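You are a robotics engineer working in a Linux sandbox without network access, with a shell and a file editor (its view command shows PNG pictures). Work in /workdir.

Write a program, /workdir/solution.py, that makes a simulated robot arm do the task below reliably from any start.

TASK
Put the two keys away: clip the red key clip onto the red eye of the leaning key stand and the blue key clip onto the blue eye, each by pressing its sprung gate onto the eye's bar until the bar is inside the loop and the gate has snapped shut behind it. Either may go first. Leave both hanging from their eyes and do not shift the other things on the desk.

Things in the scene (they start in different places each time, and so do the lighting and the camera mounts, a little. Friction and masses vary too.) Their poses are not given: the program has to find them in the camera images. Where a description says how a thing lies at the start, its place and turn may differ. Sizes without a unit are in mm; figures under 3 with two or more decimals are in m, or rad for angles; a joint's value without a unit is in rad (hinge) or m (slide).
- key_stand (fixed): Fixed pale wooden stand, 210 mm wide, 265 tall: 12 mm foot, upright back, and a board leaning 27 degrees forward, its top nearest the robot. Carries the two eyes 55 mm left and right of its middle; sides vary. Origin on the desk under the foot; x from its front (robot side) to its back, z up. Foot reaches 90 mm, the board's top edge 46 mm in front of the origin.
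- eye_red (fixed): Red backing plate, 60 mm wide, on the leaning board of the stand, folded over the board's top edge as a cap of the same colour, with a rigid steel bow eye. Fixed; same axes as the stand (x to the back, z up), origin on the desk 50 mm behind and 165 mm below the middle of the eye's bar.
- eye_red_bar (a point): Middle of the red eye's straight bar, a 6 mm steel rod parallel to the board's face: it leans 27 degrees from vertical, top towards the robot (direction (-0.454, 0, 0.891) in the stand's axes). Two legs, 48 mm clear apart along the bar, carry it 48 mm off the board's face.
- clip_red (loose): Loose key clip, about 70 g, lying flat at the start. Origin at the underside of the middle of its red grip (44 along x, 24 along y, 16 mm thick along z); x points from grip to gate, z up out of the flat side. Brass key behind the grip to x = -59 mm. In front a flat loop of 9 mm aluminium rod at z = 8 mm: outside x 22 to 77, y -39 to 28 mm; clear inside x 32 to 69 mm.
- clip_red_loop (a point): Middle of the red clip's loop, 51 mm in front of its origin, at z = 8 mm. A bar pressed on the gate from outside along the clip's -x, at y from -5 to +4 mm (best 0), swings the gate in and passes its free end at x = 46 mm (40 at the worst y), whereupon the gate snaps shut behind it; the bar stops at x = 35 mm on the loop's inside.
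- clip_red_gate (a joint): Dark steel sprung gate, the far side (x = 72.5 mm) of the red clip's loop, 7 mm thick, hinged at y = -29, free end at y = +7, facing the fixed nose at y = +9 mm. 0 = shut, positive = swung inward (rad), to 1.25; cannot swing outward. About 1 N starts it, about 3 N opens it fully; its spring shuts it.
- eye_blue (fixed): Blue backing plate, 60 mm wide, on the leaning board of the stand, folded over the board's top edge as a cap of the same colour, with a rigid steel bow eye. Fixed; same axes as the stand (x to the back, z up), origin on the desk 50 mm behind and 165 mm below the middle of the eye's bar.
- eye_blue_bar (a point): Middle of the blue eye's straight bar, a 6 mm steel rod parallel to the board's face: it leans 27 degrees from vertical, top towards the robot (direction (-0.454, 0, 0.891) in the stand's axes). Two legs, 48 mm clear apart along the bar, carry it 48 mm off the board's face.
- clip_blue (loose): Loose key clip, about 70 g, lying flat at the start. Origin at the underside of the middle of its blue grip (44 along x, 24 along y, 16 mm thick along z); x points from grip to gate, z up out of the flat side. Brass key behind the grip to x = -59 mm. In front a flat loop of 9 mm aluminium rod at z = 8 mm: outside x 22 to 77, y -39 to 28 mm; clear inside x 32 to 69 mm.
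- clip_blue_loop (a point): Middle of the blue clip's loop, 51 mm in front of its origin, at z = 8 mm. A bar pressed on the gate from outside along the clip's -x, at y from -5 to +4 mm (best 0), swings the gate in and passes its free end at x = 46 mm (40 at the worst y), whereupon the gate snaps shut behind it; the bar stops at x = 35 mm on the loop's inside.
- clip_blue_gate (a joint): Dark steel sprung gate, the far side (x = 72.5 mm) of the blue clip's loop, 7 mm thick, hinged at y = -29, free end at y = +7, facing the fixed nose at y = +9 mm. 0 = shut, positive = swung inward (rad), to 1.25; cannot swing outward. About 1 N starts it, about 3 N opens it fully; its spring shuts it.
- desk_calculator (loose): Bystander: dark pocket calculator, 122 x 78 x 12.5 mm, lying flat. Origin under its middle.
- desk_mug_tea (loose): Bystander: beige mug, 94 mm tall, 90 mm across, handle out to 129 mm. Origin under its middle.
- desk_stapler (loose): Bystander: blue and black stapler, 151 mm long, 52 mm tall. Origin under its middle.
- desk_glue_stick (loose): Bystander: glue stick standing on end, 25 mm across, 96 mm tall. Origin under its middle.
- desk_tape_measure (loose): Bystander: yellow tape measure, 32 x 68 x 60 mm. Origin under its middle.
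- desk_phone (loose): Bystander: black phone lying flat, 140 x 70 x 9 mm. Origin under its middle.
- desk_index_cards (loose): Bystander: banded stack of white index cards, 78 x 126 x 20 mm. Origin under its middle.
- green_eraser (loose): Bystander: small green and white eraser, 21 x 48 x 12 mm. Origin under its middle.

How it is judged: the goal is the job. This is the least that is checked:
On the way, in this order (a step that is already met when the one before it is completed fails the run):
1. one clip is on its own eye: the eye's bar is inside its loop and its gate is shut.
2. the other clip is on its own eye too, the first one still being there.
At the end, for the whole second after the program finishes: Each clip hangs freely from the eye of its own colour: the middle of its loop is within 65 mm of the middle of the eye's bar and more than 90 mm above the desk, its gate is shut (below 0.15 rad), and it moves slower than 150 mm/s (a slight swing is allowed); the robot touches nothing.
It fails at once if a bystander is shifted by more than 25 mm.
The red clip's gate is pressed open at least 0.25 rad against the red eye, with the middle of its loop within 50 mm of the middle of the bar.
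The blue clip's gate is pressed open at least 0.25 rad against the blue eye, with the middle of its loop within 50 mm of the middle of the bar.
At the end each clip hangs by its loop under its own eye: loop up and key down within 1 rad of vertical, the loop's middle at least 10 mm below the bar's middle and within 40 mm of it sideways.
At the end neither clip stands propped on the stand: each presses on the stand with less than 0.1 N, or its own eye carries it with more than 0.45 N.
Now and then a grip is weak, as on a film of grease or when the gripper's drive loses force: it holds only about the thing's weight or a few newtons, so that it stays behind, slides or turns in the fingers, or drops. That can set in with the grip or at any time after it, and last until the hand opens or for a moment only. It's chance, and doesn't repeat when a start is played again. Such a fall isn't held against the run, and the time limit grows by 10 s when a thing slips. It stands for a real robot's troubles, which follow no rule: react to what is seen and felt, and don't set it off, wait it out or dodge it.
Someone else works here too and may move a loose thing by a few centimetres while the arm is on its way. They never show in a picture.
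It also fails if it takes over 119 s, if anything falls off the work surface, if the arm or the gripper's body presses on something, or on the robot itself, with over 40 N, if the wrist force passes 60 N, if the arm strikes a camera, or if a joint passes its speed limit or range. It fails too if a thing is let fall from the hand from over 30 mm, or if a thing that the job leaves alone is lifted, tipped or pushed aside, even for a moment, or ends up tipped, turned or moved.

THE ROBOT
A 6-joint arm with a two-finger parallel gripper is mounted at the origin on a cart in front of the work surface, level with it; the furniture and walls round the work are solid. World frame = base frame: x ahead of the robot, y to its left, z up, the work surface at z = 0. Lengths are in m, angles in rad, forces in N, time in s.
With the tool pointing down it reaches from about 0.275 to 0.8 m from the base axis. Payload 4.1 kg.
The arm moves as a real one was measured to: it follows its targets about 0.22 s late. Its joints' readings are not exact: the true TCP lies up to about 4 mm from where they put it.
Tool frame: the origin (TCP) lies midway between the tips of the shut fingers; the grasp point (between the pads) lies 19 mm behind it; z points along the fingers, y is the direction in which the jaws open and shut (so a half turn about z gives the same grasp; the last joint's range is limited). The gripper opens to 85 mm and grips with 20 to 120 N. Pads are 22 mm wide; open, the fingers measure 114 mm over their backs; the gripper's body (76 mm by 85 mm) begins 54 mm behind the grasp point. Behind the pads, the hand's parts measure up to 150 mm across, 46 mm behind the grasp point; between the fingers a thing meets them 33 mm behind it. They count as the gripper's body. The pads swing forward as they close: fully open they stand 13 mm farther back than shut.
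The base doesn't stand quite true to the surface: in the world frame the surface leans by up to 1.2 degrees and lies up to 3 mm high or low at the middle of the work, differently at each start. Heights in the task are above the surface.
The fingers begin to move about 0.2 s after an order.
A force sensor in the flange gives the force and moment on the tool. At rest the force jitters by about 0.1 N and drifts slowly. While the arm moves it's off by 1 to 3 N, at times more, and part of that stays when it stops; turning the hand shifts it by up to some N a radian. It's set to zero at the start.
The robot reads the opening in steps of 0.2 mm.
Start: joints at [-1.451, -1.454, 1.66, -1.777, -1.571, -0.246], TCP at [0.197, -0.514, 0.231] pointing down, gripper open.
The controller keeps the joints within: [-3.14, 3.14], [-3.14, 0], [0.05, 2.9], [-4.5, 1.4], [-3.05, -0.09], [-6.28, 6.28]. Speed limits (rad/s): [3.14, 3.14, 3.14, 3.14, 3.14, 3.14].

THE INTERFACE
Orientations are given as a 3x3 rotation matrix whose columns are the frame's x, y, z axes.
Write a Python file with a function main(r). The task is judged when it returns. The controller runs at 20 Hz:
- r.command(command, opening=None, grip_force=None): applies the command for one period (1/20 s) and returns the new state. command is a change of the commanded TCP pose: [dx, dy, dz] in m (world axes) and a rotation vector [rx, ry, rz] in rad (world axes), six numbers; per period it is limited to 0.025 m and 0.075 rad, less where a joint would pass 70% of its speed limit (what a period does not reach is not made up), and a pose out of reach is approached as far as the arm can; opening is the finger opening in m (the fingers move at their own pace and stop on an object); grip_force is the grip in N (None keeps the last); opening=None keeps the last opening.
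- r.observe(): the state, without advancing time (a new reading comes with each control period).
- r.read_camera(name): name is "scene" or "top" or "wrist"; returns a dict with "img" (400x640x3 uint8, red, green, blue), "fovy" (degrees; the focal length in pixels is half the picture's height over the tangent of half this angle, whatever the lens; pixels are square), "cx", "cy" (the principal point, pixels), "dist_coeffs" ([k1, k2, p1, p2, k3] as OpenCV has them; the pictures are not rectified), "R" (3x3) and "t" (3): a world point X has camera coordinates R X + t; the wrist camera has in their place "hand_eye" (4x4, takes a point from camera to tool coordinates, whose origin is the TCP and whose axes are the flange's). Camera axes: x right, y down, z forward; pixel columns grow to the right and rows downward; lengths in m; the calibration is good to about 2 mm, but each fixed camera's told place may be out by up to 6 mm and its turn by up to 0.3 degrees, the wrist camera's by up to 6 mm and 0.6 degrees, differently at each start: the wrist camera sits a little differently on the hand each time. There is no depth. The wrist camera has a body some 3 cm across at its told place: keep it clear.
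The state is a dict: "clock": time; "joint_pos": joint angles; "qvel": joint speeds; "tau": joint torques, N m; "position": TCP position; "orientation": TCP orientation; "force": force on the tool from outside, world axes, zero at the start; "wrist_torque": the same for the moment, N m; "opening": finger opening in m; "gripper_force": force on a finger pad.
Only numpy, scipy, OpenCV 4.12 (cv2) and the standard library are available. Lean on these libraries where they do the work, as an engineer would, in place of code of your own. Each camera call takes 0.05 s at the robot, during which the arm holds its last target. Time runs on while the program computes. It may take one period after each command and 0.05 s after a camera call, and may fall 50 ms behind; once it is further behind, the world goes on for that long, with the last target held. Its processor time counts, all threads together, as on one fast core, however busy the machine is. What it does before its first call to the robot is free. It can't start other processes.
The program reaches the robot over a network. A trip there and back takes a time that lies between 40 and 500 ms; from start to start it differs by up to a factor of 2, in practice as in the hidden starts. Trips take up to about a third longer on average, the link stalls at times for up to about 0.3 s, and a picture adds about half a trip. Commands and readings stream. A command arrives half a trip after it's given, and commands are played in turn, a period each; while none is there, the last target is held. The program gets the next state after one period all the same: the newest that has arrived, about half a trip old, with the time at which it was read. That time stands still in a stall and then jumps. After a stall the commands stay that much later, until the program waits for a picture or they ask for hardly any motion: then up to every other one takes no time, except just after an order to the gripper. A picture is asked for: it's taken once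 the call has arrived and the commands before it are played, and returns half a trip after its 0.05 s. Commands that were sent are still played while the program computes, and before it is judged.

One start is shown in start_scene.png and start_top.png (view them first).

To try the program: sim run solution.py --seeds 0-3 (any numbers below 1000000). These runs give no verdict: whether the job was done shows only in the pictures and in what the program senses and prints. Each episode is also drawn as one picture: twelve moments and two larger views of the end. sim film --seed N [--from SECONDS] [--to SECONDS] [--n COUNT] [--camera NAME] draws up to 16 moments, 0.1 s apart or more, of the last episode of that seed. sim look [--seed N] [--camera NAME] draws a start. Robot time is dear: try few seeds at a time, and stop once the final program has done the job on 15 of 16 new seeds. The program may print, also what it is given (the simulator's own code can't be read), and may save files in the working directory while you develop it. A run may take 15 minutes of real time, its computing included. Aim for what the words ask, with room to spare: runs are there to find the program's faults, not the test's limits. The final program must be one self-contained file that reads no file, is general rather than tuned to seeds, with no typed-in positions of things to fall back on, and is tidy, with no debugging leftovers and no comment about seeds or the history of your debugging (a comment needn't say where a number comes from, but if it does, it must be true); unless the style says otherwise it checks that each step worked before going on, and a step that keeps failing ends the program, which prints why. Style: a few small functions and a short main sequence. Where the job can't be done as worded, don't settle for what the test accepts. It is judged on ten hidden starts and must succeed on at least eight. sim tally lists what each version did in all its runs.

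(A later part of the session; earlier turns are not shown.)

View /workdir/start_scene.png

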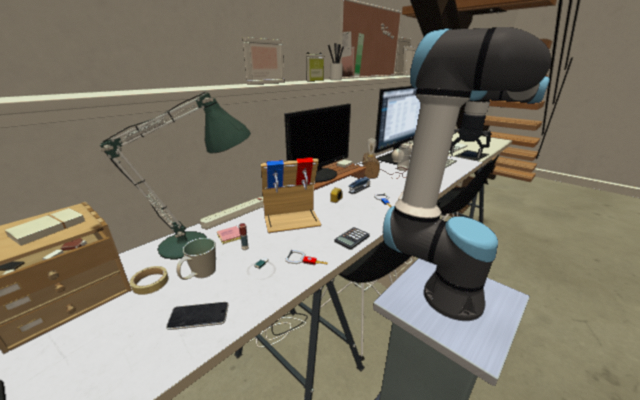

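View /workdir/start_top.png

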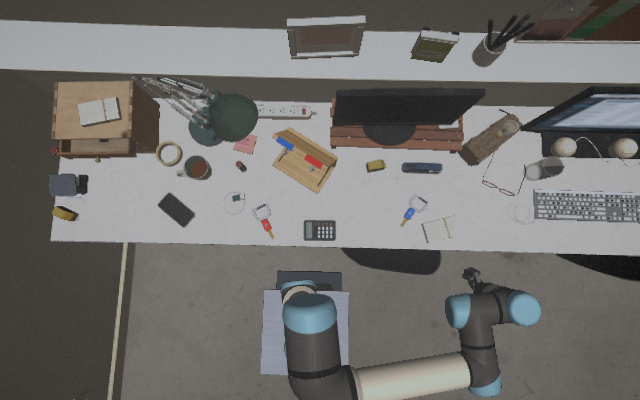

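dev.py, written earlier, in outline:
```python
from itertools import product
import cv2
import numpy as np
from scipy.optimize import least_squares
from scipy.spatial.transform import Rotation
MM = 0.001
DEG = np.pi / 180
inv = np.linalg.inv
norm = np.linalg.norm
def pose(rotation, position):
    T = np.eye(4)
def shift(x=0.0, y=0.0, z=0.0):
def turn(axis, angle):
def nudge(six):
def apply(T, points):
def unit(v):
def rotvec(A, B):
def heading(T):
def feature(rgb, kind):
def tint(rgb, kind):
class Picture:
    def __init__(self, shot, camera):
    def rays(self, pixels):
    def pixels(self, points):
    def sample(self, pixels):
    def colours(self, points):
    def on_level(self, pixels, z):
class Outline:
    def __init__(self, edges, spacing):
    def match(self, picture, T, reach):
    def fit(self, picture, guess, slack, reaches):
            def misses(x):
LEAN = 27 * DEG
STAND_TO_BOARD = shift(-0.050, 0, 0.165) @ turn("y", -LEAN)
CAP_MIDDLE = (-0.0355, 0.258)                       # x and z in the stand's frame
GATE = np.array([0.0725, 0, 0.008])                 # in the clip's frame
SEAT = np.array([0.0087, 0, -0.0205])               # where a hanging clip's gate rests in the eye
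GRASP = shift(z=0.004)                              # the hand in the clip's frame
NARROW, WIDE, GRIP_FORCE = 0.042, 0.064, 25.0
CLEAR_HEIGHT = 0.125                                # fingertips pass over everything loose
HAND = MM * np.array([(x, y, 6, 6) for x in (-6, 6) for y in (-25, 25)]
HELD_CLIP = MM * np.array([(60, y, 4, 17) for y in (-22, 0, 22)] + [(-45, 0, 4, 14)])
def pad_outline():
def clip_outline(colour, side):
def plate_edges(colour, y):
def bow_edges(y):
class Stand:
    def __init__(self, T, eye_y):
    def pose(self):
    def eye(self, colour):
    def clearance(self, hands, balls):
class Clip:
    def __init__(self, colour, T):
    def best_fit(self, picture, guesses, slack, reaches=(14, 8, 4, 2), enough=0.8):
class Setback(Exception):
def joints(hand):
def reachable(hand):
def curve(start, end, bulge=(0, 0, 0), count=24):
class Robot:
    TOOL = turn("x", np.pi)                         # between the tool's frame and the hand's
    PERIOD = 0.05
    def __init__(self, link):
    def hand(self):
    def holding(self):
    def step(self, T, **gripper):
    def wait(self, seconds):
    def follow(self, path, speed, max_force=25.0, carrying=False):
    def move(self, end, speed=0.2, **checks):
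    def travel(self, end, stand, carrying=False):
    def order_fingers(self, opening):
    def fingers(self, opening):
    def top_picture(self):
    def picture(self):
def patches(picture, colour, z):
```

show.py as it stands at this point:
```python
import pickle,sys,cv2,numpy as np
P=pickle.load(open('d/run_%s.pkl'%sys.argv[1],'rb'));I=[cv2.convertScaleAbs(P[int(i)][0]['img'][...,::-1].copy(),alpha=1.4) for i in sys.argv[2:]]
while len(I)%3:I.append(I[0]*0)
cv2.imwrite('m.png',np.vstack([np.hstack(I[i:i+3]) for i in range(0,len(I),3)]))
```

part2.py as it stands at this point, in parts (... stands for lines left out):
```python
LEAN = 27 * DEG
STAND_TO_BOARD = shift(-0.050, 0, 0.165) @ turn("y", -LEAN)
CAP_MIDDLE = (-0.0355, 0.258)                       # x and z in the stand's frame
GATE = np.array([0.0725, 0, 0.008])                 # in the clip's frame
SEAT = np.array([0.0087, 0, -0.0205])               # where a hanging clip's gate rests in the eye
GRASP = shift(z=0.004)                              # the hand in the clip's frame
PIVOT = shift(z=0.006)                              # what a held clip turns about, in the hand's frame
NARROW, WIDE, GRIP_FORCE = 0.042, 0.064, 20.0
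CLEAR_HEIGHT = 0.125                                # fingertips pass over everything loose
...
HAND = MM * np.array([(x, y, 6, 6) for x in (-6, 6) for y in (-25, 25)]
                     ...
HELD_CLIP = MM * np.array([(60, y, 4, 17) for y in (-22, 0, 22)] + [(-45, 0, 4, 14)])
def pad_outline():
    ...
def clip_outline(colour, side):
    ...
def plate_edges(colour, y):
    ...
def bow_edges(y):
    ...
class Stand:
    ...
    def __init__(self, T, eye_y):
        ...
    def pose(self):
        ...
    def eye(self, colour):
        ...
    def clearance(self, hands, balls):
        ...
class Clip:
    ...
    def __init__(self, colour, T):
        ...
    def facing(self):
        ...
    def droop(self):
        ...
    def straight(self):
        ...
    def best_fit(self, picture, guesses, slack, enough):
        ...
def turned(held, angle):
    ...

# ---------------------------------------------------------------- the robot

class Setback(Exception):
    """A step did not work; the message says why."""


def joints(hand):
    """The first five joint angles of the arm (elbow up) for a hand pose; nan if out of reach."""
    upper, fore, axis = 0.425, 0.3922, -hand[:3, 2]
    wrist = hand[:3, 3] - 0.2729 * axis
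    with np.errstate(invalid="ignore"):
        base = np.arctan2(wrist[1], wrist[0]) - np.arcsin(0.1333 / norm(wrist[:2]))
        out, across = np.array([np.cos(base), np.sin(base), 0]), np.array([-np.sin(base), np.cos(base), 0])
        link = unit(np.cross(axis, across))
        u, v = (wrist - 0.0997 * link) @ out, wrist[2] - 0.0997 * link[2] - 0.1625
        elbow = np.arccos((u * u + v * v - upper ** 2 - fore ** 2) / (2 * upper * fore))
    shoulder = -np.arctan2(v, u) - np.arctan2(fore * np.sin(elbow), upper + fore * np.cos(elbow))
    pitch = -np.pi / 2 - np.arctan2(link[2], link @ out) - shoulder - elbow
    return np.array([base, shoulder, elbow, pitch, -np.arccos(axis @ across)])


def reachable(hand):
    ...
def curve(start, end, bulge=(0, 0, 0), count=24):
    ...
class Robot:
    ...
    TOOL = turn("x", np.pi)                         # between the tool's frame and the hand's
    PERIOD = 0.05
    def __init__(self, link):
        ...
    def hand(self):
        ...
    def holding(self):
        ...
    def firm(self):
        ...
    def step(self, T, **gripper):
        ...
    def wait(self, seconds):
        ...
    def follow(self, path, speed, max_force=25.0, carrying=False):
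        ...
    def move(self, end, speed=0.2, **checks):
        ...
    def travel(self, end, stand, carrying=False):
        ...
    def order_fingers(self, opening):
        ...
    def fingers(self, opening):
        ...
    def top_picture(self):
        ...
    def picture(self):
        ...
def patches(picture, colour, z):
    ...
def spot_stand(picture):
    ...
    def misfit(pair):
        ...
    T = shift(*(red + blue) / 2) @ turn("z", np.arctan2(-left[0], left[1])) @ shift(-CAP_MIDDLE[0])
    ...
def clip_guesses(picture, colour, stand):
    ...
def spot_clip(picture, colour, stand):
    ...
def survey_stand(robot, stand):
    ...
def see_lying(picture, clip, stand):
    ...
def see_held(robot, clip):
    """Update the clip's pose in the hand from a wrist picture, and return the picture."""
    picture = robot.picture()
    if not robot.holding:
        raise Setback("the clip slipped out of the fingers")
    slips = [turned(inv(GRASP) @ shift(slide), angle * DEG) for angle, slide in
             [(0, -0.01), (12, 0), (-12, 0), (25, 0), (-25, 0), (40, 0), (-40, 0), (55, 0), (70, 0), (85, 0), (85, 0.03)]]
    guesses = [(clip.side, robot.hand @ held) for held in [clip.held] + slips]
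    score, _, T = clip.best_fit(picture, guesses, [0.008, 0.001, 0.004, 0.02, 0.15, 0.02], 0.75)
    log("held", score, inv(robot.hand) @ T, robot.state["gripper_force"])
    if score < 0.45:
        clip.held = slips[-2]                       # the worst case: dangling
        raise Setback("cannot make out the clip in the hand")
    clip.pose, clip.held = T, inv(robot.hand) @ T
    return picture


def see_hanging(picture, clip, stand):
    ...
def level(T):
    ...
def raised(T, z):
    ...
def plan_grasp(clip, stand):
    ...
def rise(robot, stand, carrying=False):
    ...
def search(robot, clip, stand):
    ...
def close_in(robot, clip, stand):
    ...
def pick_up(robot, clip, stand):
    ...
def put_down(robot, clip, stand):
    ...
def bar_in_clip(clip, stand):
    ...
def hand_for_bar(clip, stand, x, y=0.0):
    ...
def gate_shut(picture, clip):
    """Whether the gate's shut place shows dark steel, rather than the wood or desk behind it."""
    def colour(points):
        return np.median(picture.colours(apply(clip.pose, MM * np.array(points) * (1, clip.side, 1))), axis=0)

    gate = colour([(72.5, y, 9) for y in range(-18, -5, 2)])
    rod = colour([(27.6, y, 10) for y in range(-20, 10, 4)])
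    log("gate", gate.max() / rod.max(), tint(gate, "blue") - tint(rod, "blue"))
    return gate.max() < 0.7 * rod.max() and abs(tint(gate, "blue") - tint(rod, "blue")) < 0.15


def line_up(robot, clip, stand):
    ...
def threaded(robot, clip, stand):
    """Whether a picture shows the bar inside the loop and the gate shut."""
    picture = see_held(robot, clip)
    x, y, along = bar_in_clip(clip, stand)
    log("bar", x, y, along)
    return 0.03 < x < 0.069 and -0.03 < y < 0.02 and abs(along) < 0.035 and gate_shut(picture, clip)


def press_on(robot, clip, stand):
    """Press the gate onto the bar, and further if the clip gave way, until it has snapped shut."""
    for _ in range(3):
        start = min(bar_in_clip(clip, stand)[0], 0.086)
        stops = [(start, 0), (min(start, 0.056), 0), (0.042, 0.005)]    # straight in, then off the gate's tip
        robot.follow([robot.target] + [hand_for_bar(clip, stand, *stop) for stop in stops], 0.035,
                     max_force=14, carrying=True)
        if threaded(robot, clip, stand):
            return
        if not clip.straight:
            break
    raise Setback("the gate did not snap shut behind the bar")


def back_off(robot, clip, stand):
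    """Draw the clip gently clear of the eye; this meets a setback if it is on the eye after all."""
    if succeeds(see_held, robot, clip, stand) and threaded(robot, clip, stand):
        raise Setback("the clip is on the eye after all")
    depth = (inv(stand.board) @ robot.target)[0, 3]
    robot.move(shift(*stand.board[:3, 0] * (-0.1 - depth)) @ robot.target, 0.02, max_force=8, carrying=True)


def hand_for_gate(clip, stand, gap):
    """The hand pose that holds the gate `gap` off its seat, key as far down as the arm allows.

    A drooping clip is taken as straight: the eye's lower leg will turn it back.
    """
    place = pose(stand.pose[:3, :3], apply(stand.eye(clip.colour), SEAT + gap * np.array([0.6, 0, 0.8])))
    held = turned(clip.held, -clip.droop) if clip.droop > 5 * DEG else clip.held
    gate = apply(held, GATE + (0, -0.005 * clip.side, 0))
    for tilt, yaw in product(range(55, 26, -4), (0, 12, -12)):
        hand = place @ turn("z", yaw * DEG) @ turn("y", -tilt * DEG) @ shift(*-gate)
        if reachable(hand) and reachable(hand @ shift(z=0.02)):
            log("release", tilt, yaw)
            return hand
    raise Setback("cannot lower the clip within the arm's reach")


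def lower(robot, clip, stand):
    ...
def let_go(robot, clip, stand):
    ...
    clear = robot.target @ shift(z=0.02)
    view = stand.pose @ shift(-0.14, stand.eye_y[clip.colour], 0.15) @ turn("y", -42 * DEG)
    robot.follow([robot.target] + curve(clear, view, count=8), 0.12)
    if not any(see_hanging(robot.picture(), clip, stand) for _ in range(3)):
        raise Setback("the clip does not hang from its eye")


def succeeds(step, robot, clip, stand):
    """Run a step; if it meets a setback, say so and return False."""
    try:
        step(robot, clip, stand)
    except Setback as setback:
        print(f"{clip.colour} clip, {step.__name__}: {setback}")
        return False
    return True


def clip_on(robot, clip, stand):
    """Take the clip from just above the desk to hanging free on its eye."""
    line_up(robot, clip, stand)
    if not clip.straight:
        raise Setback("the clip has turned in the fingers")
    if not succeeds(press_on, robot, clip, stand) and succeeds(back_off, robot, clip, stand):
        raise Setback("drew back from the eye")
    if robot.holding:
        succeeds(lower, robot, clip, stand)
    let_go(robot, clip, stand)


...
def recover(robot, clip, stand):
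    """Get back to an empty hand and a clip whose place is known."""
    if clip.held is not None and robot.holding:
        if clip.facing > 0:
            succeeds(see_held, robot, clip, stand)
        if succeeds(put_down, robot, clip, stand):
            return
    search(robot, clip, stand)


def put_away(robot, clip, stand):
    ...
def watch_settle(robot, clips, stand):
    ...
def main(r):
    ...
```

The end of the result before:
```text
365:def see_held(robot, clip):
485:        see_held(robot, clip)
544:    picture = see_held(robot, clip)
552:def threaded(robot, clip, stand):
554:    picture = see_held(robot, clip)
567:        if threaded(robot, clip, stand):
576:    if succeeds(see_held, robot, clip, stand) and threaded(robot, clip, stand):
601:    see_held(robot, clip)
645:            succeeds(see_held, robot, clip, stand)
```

```bash
cd /workdir; cat > ed.py <<'E'
s=open('part2.py').read()
def rep(a,b):
    global s
    assert s.count(a)==1,a
    s=s.replace(a,b)
def cut(a,b,new):
    global s
    i=s.index(a);j=s.index(b,i) if b else len(s)
    s=s[:i]+new+s[j:]
def done(): open('part2.py','w').write(s)
E
python3 - <<'E'
exec(open('ed.py').read())
cut("def press_on","def hand_for_gate",'''def push(robot, clip, stand):
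    """Push straight in until the bar is past the nose, then a little aside, off the gate's tip."""
    start = min(bar_in_clip(clip, stand)[0], 0.086)
    stops = [(start, 0), (min(start, 0.056), 0), (0.042, 0.005)]
    robot.follow([robot.target] + [hand_for_bar(clip, stand, *stop) for stop in stops], 0.035,
                 max_force=14, carrying=True)


def press_on(robot, clip, stand):
    """Press the gate onto the bar, and further if the clip gave way, until it has snapped shut."""
    for _ in range(3):
        succeeds(push, robot, clip, stand)
        if threaded(robot, clip, stand):
            return
        if not clip.straight:
            break
    raise Setback("the gate did not snap shut behind the bar")


def back_off(robot, clip, stand):
    """Draw the clip gently clear of the eye; this meets a setback if it is on the eye after all."""
    depth = (inv(stand.board) @ robot.target)[0, 3]
    robot.move(shift(*stand.board[:3, 0] * (-0.1 - depth)) @ robot.target, 0.018, max_force=7, carrying=True)


''')
cut("def succeeds","def clip_on","")
rep('''def joints(hand)''','''def succeeds(step, robot, clip, *rest):
    """Run a step; if it meets a setback, say so and return False."""
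    try:
        step(robot, clip, *rest)
    except Setback as setback:
        print(f"{clip.colour} clip, {step.__name__}: {setback}")
        return False
    return True


def joints(hand)''')
rep("succeeds(see_held, robot, clip, stand)","succeeds(see_held, robot, clip)")
done()
E
cat part1.py part2.py dbgtail.py > dev.py
cat > t2.py <<'E'
from dev import *
import dev,pickle,time
np.set_printoptions(precision=2,suppress=True)
P=pickle.load(open('d/run_3202.pkl','rb'))
class R:
    holding=True;state={'clock':0,'gripper_force':0}
    def picture(s):return s.p
r=R();dev._R[0]=r;r.hand=0
rng=np.random.default_rng(0)
six=lambda T:np.r_[T[:3,3]*1000,rotvec(np.eye(4),T)/DEG]
lg=dev.log;dev.log=lambda *a:None
for i in(4,5,6,7,11,12,13,14):
    r.hand=P[i][2];r.p=Picture(*P[i][:2]);c=Clip('red' if i<9 else 'blue',np.eye(4));o=[];t=time.process_time()
    c.held=inv(GRASP);see_held(r,c);ref=c.held;t=time.process_time()-t
    for k in range(12):
        d=np.array([rng.uniform(-.011,.011),0,rng.uniform(-.003,.003),0,rng.uniform(-.2,.2),0]);g=r.hand@nudge(d)@inv(GRASP)
        sc,_,T=c.best_fit(r.p,[(1,g)],[0.008, 0.001, 0.004, 0.02, 0.15, 0.02],.75);o.append((round(float(sc),2),round(float(abs(six(inv(r.hand@ref)@T)).max()),1)))
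    c.pose=r.hand@ref;print(i,six(ref),round(t,3),o);dev.log=lg;gate_shut(r.p,c);c.pose=c.pose@shift(.009);gate_shut(r.p,c);dev.log=lambda *a:None
E
python3 t2.py
```

```text
4 [ 0.1   0.11 -4.07  0.36 -0.3  -0.15] 0.037 [(1.0, 0.1), (1.0, 0.1), (1.0, 0.1), (1.0, 0.1), (1.0, 0.1), (1.0, 0.1), (1.0, 0.0), (1.0, 0.1), (1.0, 0.0), (1.0, 0.0), (1.0, 0.1), (1.0, 0.1)]
0.0 #0 gate 0.3675999939441681 0.060600001364946365
0.0 #0 gate 0.9948999881744385 -0.00279999990016222
5 [ 0.01  0.02 -4.08 -0.05  0.   -0.15] 0.029 [(0.96, 0.1), (0.96, 0.0), (0.96, 0.0), (0.96, 0.1), (0.96, 0.0), (0.96, 0.0), (0.87, 0.1), (0.96, 0.0), (0.96, 0.0), (0.96, 0.1), (0.96, 0.0), (0.96, 0.0)]
0.0 #1 gate 0.34279999136924744 0.06849999725818634
0.0 #1 gate 1.0669000148773193 0.004800000227987766
6 [-0.03  0.04 -4.25  0.1  -0.1  -0.12] 0.029 [(0.86, 0.1), (0.87, 0.1), (0.44, 8.5), (0.87, 0.1), (0.86, 0.1), (0.5, 8.5), (0.86, 0.0), (0.87, 0.1), (0.5, 6.9), (0.86, 0.1), (0.87, 0.0), (0.86, 0.1)]
0.0 #2 gate 0.350600004196167 0.06379999965429306
0.0 #2 gate 0.41440001130104065 0.031599998474121094
7 [ 0.1   0.12 -3.96  0.42 -0.42 -0.14] 0.029 [(0.88, 0.0), (0.89, 0.0), (0.88, 0.0), (0.88, 0.1), (0.88, 0.1), (0.88, 0.0), (0.88, 0.1), (0.88, 0.0), (0.48, 4.7), (0.88, 0.0), (0.44, 8.5), (0.88, 0.0)]
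0.0 #3 gate 0.35440000891685486 0.06729999929666519
0.0 #3 gate 0.8702999949455261 -0.2969000041484833
11 [-0.08 -0.01 -4.2  -0.03  0.7  -0.02] 0.031 [(0.99, 0.0), (0.99, 0.0), (0.99, 0.0), (0.99, 0.0), (0.99, 0.0), (0.99, 0.0), (0.99, 0.0), (0.99, 0.0), (0.99, 0.0), (0.99, 0.0), (0.99, 0.0), (0.99, 0.0)]
0.0 #4 gate 0.36649999022483826 0.07410000264644623
0.0 #4 gate 0.991100013256073 0.0008999999845400453
12 [-0.09  0.02 -4.17 -0.08  0.75 -0.05] 0.03 [(0.93, 0.0), (0.92, 0.0), (0.93, 0.0), (0.91, 0.0), (0.92, 0.2), (0.92, 0.2), (0.46, 17.1), (0.91, 0.0), (0.91, 0.1), (0.92, 0.0), (0.92, 0.0), (0.93, 0.0)]
0.0 #5 gate 0.3427000045776367 0.06920000165700912
0.0 #5 gate 1.057800054550171 0.0008999999845400453
13 [-0.07  0.02 -4.17 -0.06  0.7  -0.04] 0.035 [(0.47, 6.1), (0.85, 0.2), (0.47, 9.8), (0.86, 0.0), (0.86, 0.0), (0.87, 0.0), (0.5, 9.8), (0.86, 0.1), (0.46, 12.4), (0.86, 0.0), (0.86, 0.0), (0.86, 0.0)]
0.0 #6 gate 0.35580000281333923 0.06809999793767929
0.0 #6 gate 0.4187000095844269 0.02019999921321869
14 [-0.14  0.09 -4.23  0.3   0.66 -0.05] 0.043 [(0.88, 0.1), (0.9, 0.0), (0.9, 0.1), (0.9, 0.0), (0.92, 0.0), (0.9, 0.0), (0.9, 0.1), (0.9, 0.1), (0.77, 0.7), (0.9, 0.1), (0.86, 0.2), (0.9, 0.0)]
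0.0 #7 gate 0.3467000126838684 0.07180000096559525
0.0 #7 gate 0.7560999989509583 0.8611999750137329
```

```bash
cd /workdir; python3 - <<'E'
exec(open('ed.py').read())
rep("    if score < 0.45:\n","    if score < 0.55:\n")
rep('''abs(tint(gate, "blue") - tint(rod, "blue")) < 0.15''','''-0.08 < tint(gate, "blue") - tint(rod, "blue") < 0.22''')
done()
E
cat part1.py part2.py dbgtail.py > dev.py; time sim run dev.py --seeds 36,14,41,29
```

```text
seed 36: ran (43.54 s, 1.21 s of it while the program computed)
  peaks (forces smoothed over 0.04 s; joint_speed as a share of its limit): {'wrist_N': 3.27, 'joint_speed': 0.44}
  printed:
    2.8 #1 stand 0.9792 0.9053 [0.3, 1.8, 4.4, -0.1, 0.2, -0.1] [1.1, 2.5, 0.4, -0.0, 0.6, -0.0]
    5.0 #2 lying 0.976 1 [433.6, -386.0, 3.7, 0.2, -0.3, -7.3]
    6.7 #3 lying 0.992 1 [433.2, -385.5, 3.0, -0.3, 0.6, -7.2]
    8.3 #3 grip 0.0232 22.7342 [0.9345, 2.0417, 2.3234]
    9.5 #4 held 1.0 [-0.2, -0.0, -3.9, -0.2, 0.3, -0.1] 22.4149
    13.1 #5 held 0.816 [-0.3, -0.1, -4.0, -0.8, 0.4, -0.1] 22.4085
    13.1 #5 bow 1.0 [-0.0, -0.5, -0.0, 0.0, -0.0, -0.0]
    15.4 #6 held 0.72 [-0.3, -0.1, -4.2, -0.5, 0.2, -0.1] 22.4148
    15.4 #6 bar 0.0422 0.0049 -0.0001
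    15.4 #6 gate 0.4562999904155731 0.027799999341368675
    15.4 #6 release 55 12
    17.5 #7 held 0.832 [-0.3, -0.1, -4.1, -0.5, 0.3, 0.1] 22.4397
    17.5 #7 release 55 12
    20.8 #8 hang 0.832 [-4.6, 6.1, 1.8, -4.8, 9.1, 0.9]
    23.0 #9 lying 0.968 1 [483.9, 215.8, 0.9, 0.3, -0.7, 16.2]
    24.8 #10 lying 0.992 1 [483.3, 215.2, 0.8, 0.1, -0.0, 16.3]
    26.4 #10 grip 0.0232 22.771 [0.0664, 1.8996, 3.3487]
    27.5 #11 held 0.992 [-0.2, 0.0, -3.9, 0.1, 0.5, -0.1] 22.3793
    30.8 #12 held 0.768 [-0.3, 0.1, -4.0, 0.4, 0.8, 0.0] 22.3786
    30.8 #12 bow 1.0 [-0.0, -0.0, -0.0, -0.0, -0.0, 0.0]
    33.0 #13 held 0.664 [-0.3, 0.1, -4.1, 0.5, 0.5, 0.1] 22.3879
    33.0 #13 bar 0.0422 0.0049 0.0001
    33.0 #13 gate 0.4586000144481659 0.03180000185966492
    33.0 #13 release 55 -12
    35.3 #14 held 0.816 [-0.3, -0.1, -4.1, -0.3, 0.4, 0.0] 22.4102
    35.3 #14 release 55 -12
    38.8 #15 hang 0.664 [-4.1, 6.8, 0.5, -6.0, -6.2, 2.3]
    40.0 #16 hang 0.848 [-3.1, 6.7, -0.1, -4.5, 1.3, 0.9]
    40.7 #17 hang 0.856 [-2.7, 6.9, -0.5, -4.5, 1.4, 0.8]
    40.7 #17 hang 0.792 [-3.7, 7.0, -0.1, -5.4, -2.2, 5.6]
    41.5 #18 hang 0.864 [-2.6, 6.9, -0.7, -4.6, 1.4, 0.7]
    41.5 #18 hang 0.768 [-3.8, 7.0, -0.0, -5.5, 1.8, 7.5]
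    42.2 #19 hang 0.848 [-2.7, 6.9, -0.5, -4.6, 1.4, 0.7]
    42.2 #19 hang 0.784 [-3.6, 7.0, -0.2, -5.6, 0.6, 7.3]
    Both clips hang from their eyes.
    /workdir/d/run_1803.pkl
seed 14: ran (49.73 s, 0.26 s of it while the program computed)
  peaks (forces smoothed over 0.04 s; joint_speed as a share of its limit): {'wrist_N': 5.09, 'joint_speed': 0.59}
  printed:
    3.2 #1 stand 1.0 0.9444 [3.4, 0.9, 0.6, -0.1, 0.1, -0.1] [-3.8, -8.9, -0.7, -0.4, 0.1, 0.0]
    5.4 #2 lying 0.992 1 [457.2, -133.8, 0.9, -0.2, -1.2, -4.8]
    7.2 #3 lying 0.992 1 [457.4, -133.8, 0.3, -0.7, -0.9, -4.7]
    8.8 #3 grip 0.0232 22.7644 [-1.7297, 1.6855, 4.8208]
    red clip, pick_up: the clip slipped out of the fingers
    11.7 #5 lying 1.0 1 [457.4, -133.8, 0.4, -0.4, -0.8, -4.9]
    12.9 #6 lying 0.992 1 [457.4, -133.9, 0.6, -0.6, -0.6, -4.8]
    14.4 #6 grip 0.0232 22.6787 [-0.8962, 1.5048, 4.4885]
    15.6 #7 held 0.984 [-1.1, -0.2, -7.0, -0.7, 4.3, -0.0] 25.7406
    19.1 #8 held 0.968 [-1.1, -0.1, -6.7, -0.3, 5.2, -0.1] 25.7709
    19.1 #8 bow 1.0 [-0.0, -0.8, 0.0, 0.0, -0.0, 0.0]
    21.4 #9 held 0.92 [-1.0, -0.0, -6.8, -0.3, 4.7, -0.0] 25.7736
    21.4 #9 bar 0.0421 0.0049 0.0002
    21.4 #9 gate 0.4059000015258789 -0.035100001841783524
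    21.4 #9 release 55 0
    22.9 #10 held 0.792 [-1.1, -0.1, -7.0, -0.3, 3.7, -0.0] 25.7928
    22.9 #10 release 55 0
    26.3 #11 hang 0.88 [-1.6, 8.6, 0.5, -5.0, 12.3, -15.0]
    28.6 #12 lying 0.992 1 [358.9, 375.6, -4.1, -1.2, -1.4, -20.4]
    30.4 #13 lying 0.992 1 [359.0, 375.0, -4.3, -1.1, -0.5, -20.3]
    32.0 #13 grip 0.0232 22.694 [-0.4386, 0.3197, 3.5749]
    33.2 #14 held 0.992 [-0.0, -0.3, -4.3, -1.0, -0.6, -0.0] 22.3023
    37.3 #15 held 1.0 [-0.1, -0.3, -4.4, -1.2, -0.1, -0.1] 22.3084
    37.3 #15 bow 0.197 [-0.1, -0.3, 0.0, 0.0, -0.0, -0.0]
    39.6 #16 held 0.96 [-0.0, -0.3, -4.2, -1.1, -0.2, -0.1] 22.3173
    39.6 #16 bar 0.042 0.0049 0.0001
    39.6 #16 gate 0.4165000021457672 -0.039000000804662704
    39.6 #16 release 55 0
    41.2 #17 held 0.784 [-0.1, -0.3, -4.3, -1.3, -0.7, -0.1] 22.3326
    41.2 #17 release 55 0
    44.6 #18 hang 0.832 [-4.0, 5.0, 2.4, -1.0, 6.8, -10.0]
    45.9 #19 hang 0.8 [-0.7, 8.0, -0.6, -5.9, 2.0, -14.6]
    46.7 #20 hang 0.816 [-0.4, 7.8, -0.9, -5.9, 2.1, -14.7]
    46.7 #20 hang 0.784 [-0.3, 4.9, 0.6, -0.1, 2.3, -29.2]
    47.5 #21 hang 0.816 [-0.5, 7.7, -0.7, -5.9, 2.1, -14.8]
    47.5 #21 hang 0.832 [-0.0, 4.9, -0.1, -4.2, 0.9, -29.6]
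    48.3 #22 hang 0.8 [-0.6, 7.7, -0.6, -5.9, 2.0, -14.8]
    48.3 #22 hang 0.824 [-0.4, 5.0, 0.4, -2.5, 1.3, -29.2]
    Both clips hang from their eyes.
    /workdir/d/run_3456.pkl
seed 41: ran (53.08 s, 0.25 s of it while the program computed)
  peaks (forces smoothed over 0.04 s; joint_speed as a share of its limit): {'wrist_N': 5.0, 'joint_speed': 0.53}; upsets: ['clip_red was moved 15 mm at 1.8 s']
  printed:
    3.5 #1 stand 0.9792 0.9153 [-2.6, -0.6, -2.7, 0.1, 0.0, 0.0] [3.5, -2.4, -4.5, -1.4, 0.2, 0.1]
    6.0 #2 lying 1.0 1 [507.2, -181.5, 5.1, -0.3, -0.9, 51.6]
    7.9 #3 lying 0.984 1 [507.5, -180.8, 4.5, -1.7, -0.1, 51.5]
    9.6 #3 grip 0.0232 22.6879 [-0.1059, -1.2167, 3.5304]
    10.9 #4 held 1.0 [0.2, -0.3, -4.0, -1.3, 0.9, 0.1] 22.295
    14.8 #5 held 0.936 [0.1, -0.3, -4.1, -1.2, 1.1, 0.1] 22.3007
    14.8 #5 bow 0.6071 [-0.0, -0.8, 0.0, 0.0, -0.0, 0.0]
    17.2 #6 held 0.776 [0.2, -0.3, -4.1, -1.2, 0.8, 0.0] 22.3112
    17.2 #6 bar 0.0421 0.005 0.0001
    17.2 #6 gate 0.35010001063346863 0.007400000002235174
    17.2 #6 release 55 0
    19.0 #7 held 0.88 [0.1, -0.3, -4.2, -1.1, 0.8, 0.1] 22.3246
    19.0 #7 release 55 0
    22.6 #8 hang 0.776 [-2.2, 5.7, 1.7, -2.6, -1.9, -11.1]
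    24.7 #9 lying 0.992 1 [440.9, 183.8, -1.6, -1.7, -0.9, -35.2]
    26.7 #10 lying 1.0 1 [442.1, 183.4, -2.2, -1.5, -0.2, -35.1]
    28.4 #10 grip 0.0232 22.6614 [-2.0313, -1.4262, 4.879]
    29.7 #11 held 0.952 [-2.6, -0.2, -9.8, -0.8, 12.4, -0.1] 10.5645
    blue clip, pick_up: the clip sits askew in the fingers
    30.6 #12 held 0.952 [-2.7, -0.2, -9.9, -0.7, 12.5, -0.0] 10.5757
    33.9 #13 lying 0.992 1 [441.7, 183.4, -2.0, -1.6, -0.1, -35.1]
    35.6 #13 grip 0.0232 22.6802 [-2.4591, -1.5948, 4.508]
    36.9 #14 held 1.0 [0.1, -0.4, -4.3, -1.5, -0.2, 0.1] 22.1099
    40.2 #15 held 0.968 [0.0, -0.4, -4.4, -1.8, 0.1, 0.0] 22.1161
    40.2 #15 bow 0.5345 [-0.1, -0.0, 0.0, 0.0, -0.0, -0.0]
    42.7 #16 held 0.824 [0.0, -0.5, -4.5, -2.0, -0.2, 0.1] 22.1245
    42.7 #16 bar 0.0422 0.0049 0.0001
    42.7 #16 gate 0.3458000123500824 0.022600000724196434
    42.7 #16 release 55 0
    44.6 #17 held 0.848 [0.1, -0.4, -4.3, -1.7, -0.5, 0.1] 22.1405
    44.6 #17 release 55 0
    48.2 #18 hang 0.752 [-3.7, 4.6, 2.5, -2.4, -8.1, -10.5]
    49.6 #19 hang 0.744 [0.7, 4.4, 0.3, -1.6, 0.9, -26.8]
    49.6 #19 hang 0.824 [-0.2, 4.8, 1.3, 1.6, 0.7, -27.1]
    50.6 #20 hang 0.752 [0.3, 3.9, 0.8, -1.7, 0.9, -27.0]
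    50.6 #20 hang 0.8 [0.1, 4.5, 0.9, -1.1, 2.8, -29.6]
    51.5 #21 hang 0.728 [0.4, 4.0, 0.6, -1.7, 0.9, -26.9]
    51.5 #21 hang 0.792 [0.0, 4.6, 1.0, -2.5, 1.0, -29.6]
    Both clips hang from their eyes.
    /workdir/d/run_18113.pkl
seed 29: ran (48.67 s, 0.05 s of it while the program computed)
  peaks (forces smoothed over 0.04 s; joint_speed as a share of its limit): {'wrist_N': 3.3, 'joint_speed': 0.44}
  printed:
    3.7 #1 stand 0.9896 0.9259 [4.0, 0.0, -1.3, -0.3, 0.1, -0.4] [2.1, -2.5, -6.2, -1.5, 0.1, 0.4]
    6.1 #2 lying 0.984 1 [498.8, 330.9, -6.3, -0.7, -0.9, 44.6]
    8.1 #3 lying 1.0 1 [498.2, 330.7, -6.6, -1.3, 0.1, 44.6]
    9.8 #3 grip 0.0232 22.5573 [-9.2128, -0.3941, 2.6132]
    11.1 #4 held 1.0 [-0.1, -0.3, -4.1, -1.2, 0.8, 0.1] 22.263
    15.2 #5 held 0.896 [-0.2, -0.5, -4.2, -2.1, 1.4, 0.1] 22.2676
    15.2 #5 bow 0.197 [-0.1, -0.7, 0.0, -0.0, -0.0, -0.0]
    17.6 #6 held 0.808 [-0.2, -0.4, -4.3, -2.2, 1.5, 0.1] 22.2795
    17.6 #6 bar 0.0421 0.0049 -0.0001
    17.6 #6 gate 0.4032999873161316 -0.0010999999940395355
    17.6 #6 release 55 0
    19.5 #7 held 0.792 [-0.1, -0.4, -4.2, -1.9, 0.5, 0.2] 22.2952
    19.5 #7 release 55 0
    23.1 #8 hang 0.768 [-4.2, 5.4, 1.6, -4.2, -8.3, -8.5]
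    25.8 #9 lying 0.984 1 [432.0, -366.4, 8.0, -1.1, -1.0, 18.4]
    27.6 #10 lying 0.992 1 [432.0, -365.6, 7.5, -1.2, -0.3, 18.4]
    29.3 #10 grip 0.0232 22.2927 [-7.8258, 1.5665, 3.3553]
    30.6 #11 held 1.0 [0.0, -0.3, -4.0, -1.3, 0.3, 0.1] 21.8737
    35.5 #12 held 0.968 [-0.1, -0.2, -4.1, -1.1, 0.8, 0.1] 21.8845
    35.5 #12 bow 0.5455 [-0.1, -0.8, 0.0, 0.0, -0.0, 0.0]
    37.9 #13 held 0.792 [-0.2, -0.2, -4.3, -0.9, 0.8, 0.2] 21.8913
    37.9 #13 bar 0.0422 0.0049 -0.0003
    37.9 #13 gate 0.4011000096797943 -0.006899999920278788
    37.9 #13 release 55 0
    39.7 #14 held 0.808 [0.0, -0.3, -4.0, -1.5, 0.1, 0.2] 21.9163
    39.7 #14 release 55 0
    43.3 #15 hang 0.76 [-4.0, 5.8, 2.6, -3.4, -3.5, -6.9]
    44.7 #16 hang 0.8 [-2.2, 6.8, 0.6, -4.2, 1.4, -7.5]
    45.5 #17 hang 0.808 [-2.1, 7.1, 0.8, -4.3, 1.4, -7.6]
    45.5 #17 hang 0.864 [-2.0, 4.9, 0.5, -3.7, -3.5, -6.4]
    46.4 #18 hang 0.808 [-2.1, 7.1, 0.8, -4.2, 1.4, -7.6]
    46.4 #18 hang 0.808 [-2.0, 4.9, 0.7, -3.3, 2.5, -6.6]
    47.2 #19 hang 0.808 [-2.0, 7.1, 0.7, -4.2, 1.5, -7.6]
    47.2 #19 hang 0.824 [-2.0, 4.9, 0.6, -3.0, 2.2, -5.4]
    Both clips hang from their eyes.
    /workdir/d/run_13353.pkl
seed 14 drawn, picture: /workdir/pics/film_9_14.png
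seed 29 drawn, picture: /workdir/pics/film_9_29.png
seed 36 drawn, picture: /workdir/pics/film_9_36.png
seed 41 drawn, picture: /workdir/pics/film_9_41.png
4 run

real	3m14.112s
user	0m0.062s
sys	0m0.026s
```

```bash
cd /workdir; cat > show.py <<'E'
import pickle,sys,cv2,numpy as np
I=[]
for a in sys.argv[1:]:
    n,ii=a.split(':');P=pickle.load(open('d/run_%s.pkl'%n,'rb'));I+=[cv2.convertScaleAbs(P[int(i)][0]['img'][...,::-1].copy(),alpha=1.3) for i in ii.split(',')]
while len(I)%3:I.append(I[0]*0)
cv2.imwrite('m.png',np.vstack([np.hstack(I[i:i+3]) for i in range(0,len(I),3)]))
E
python3 show.py 3456:15,16,22 13353:5,12,19 18113:5,11,21 1803:12,13,19
```

View /workdir/m.png

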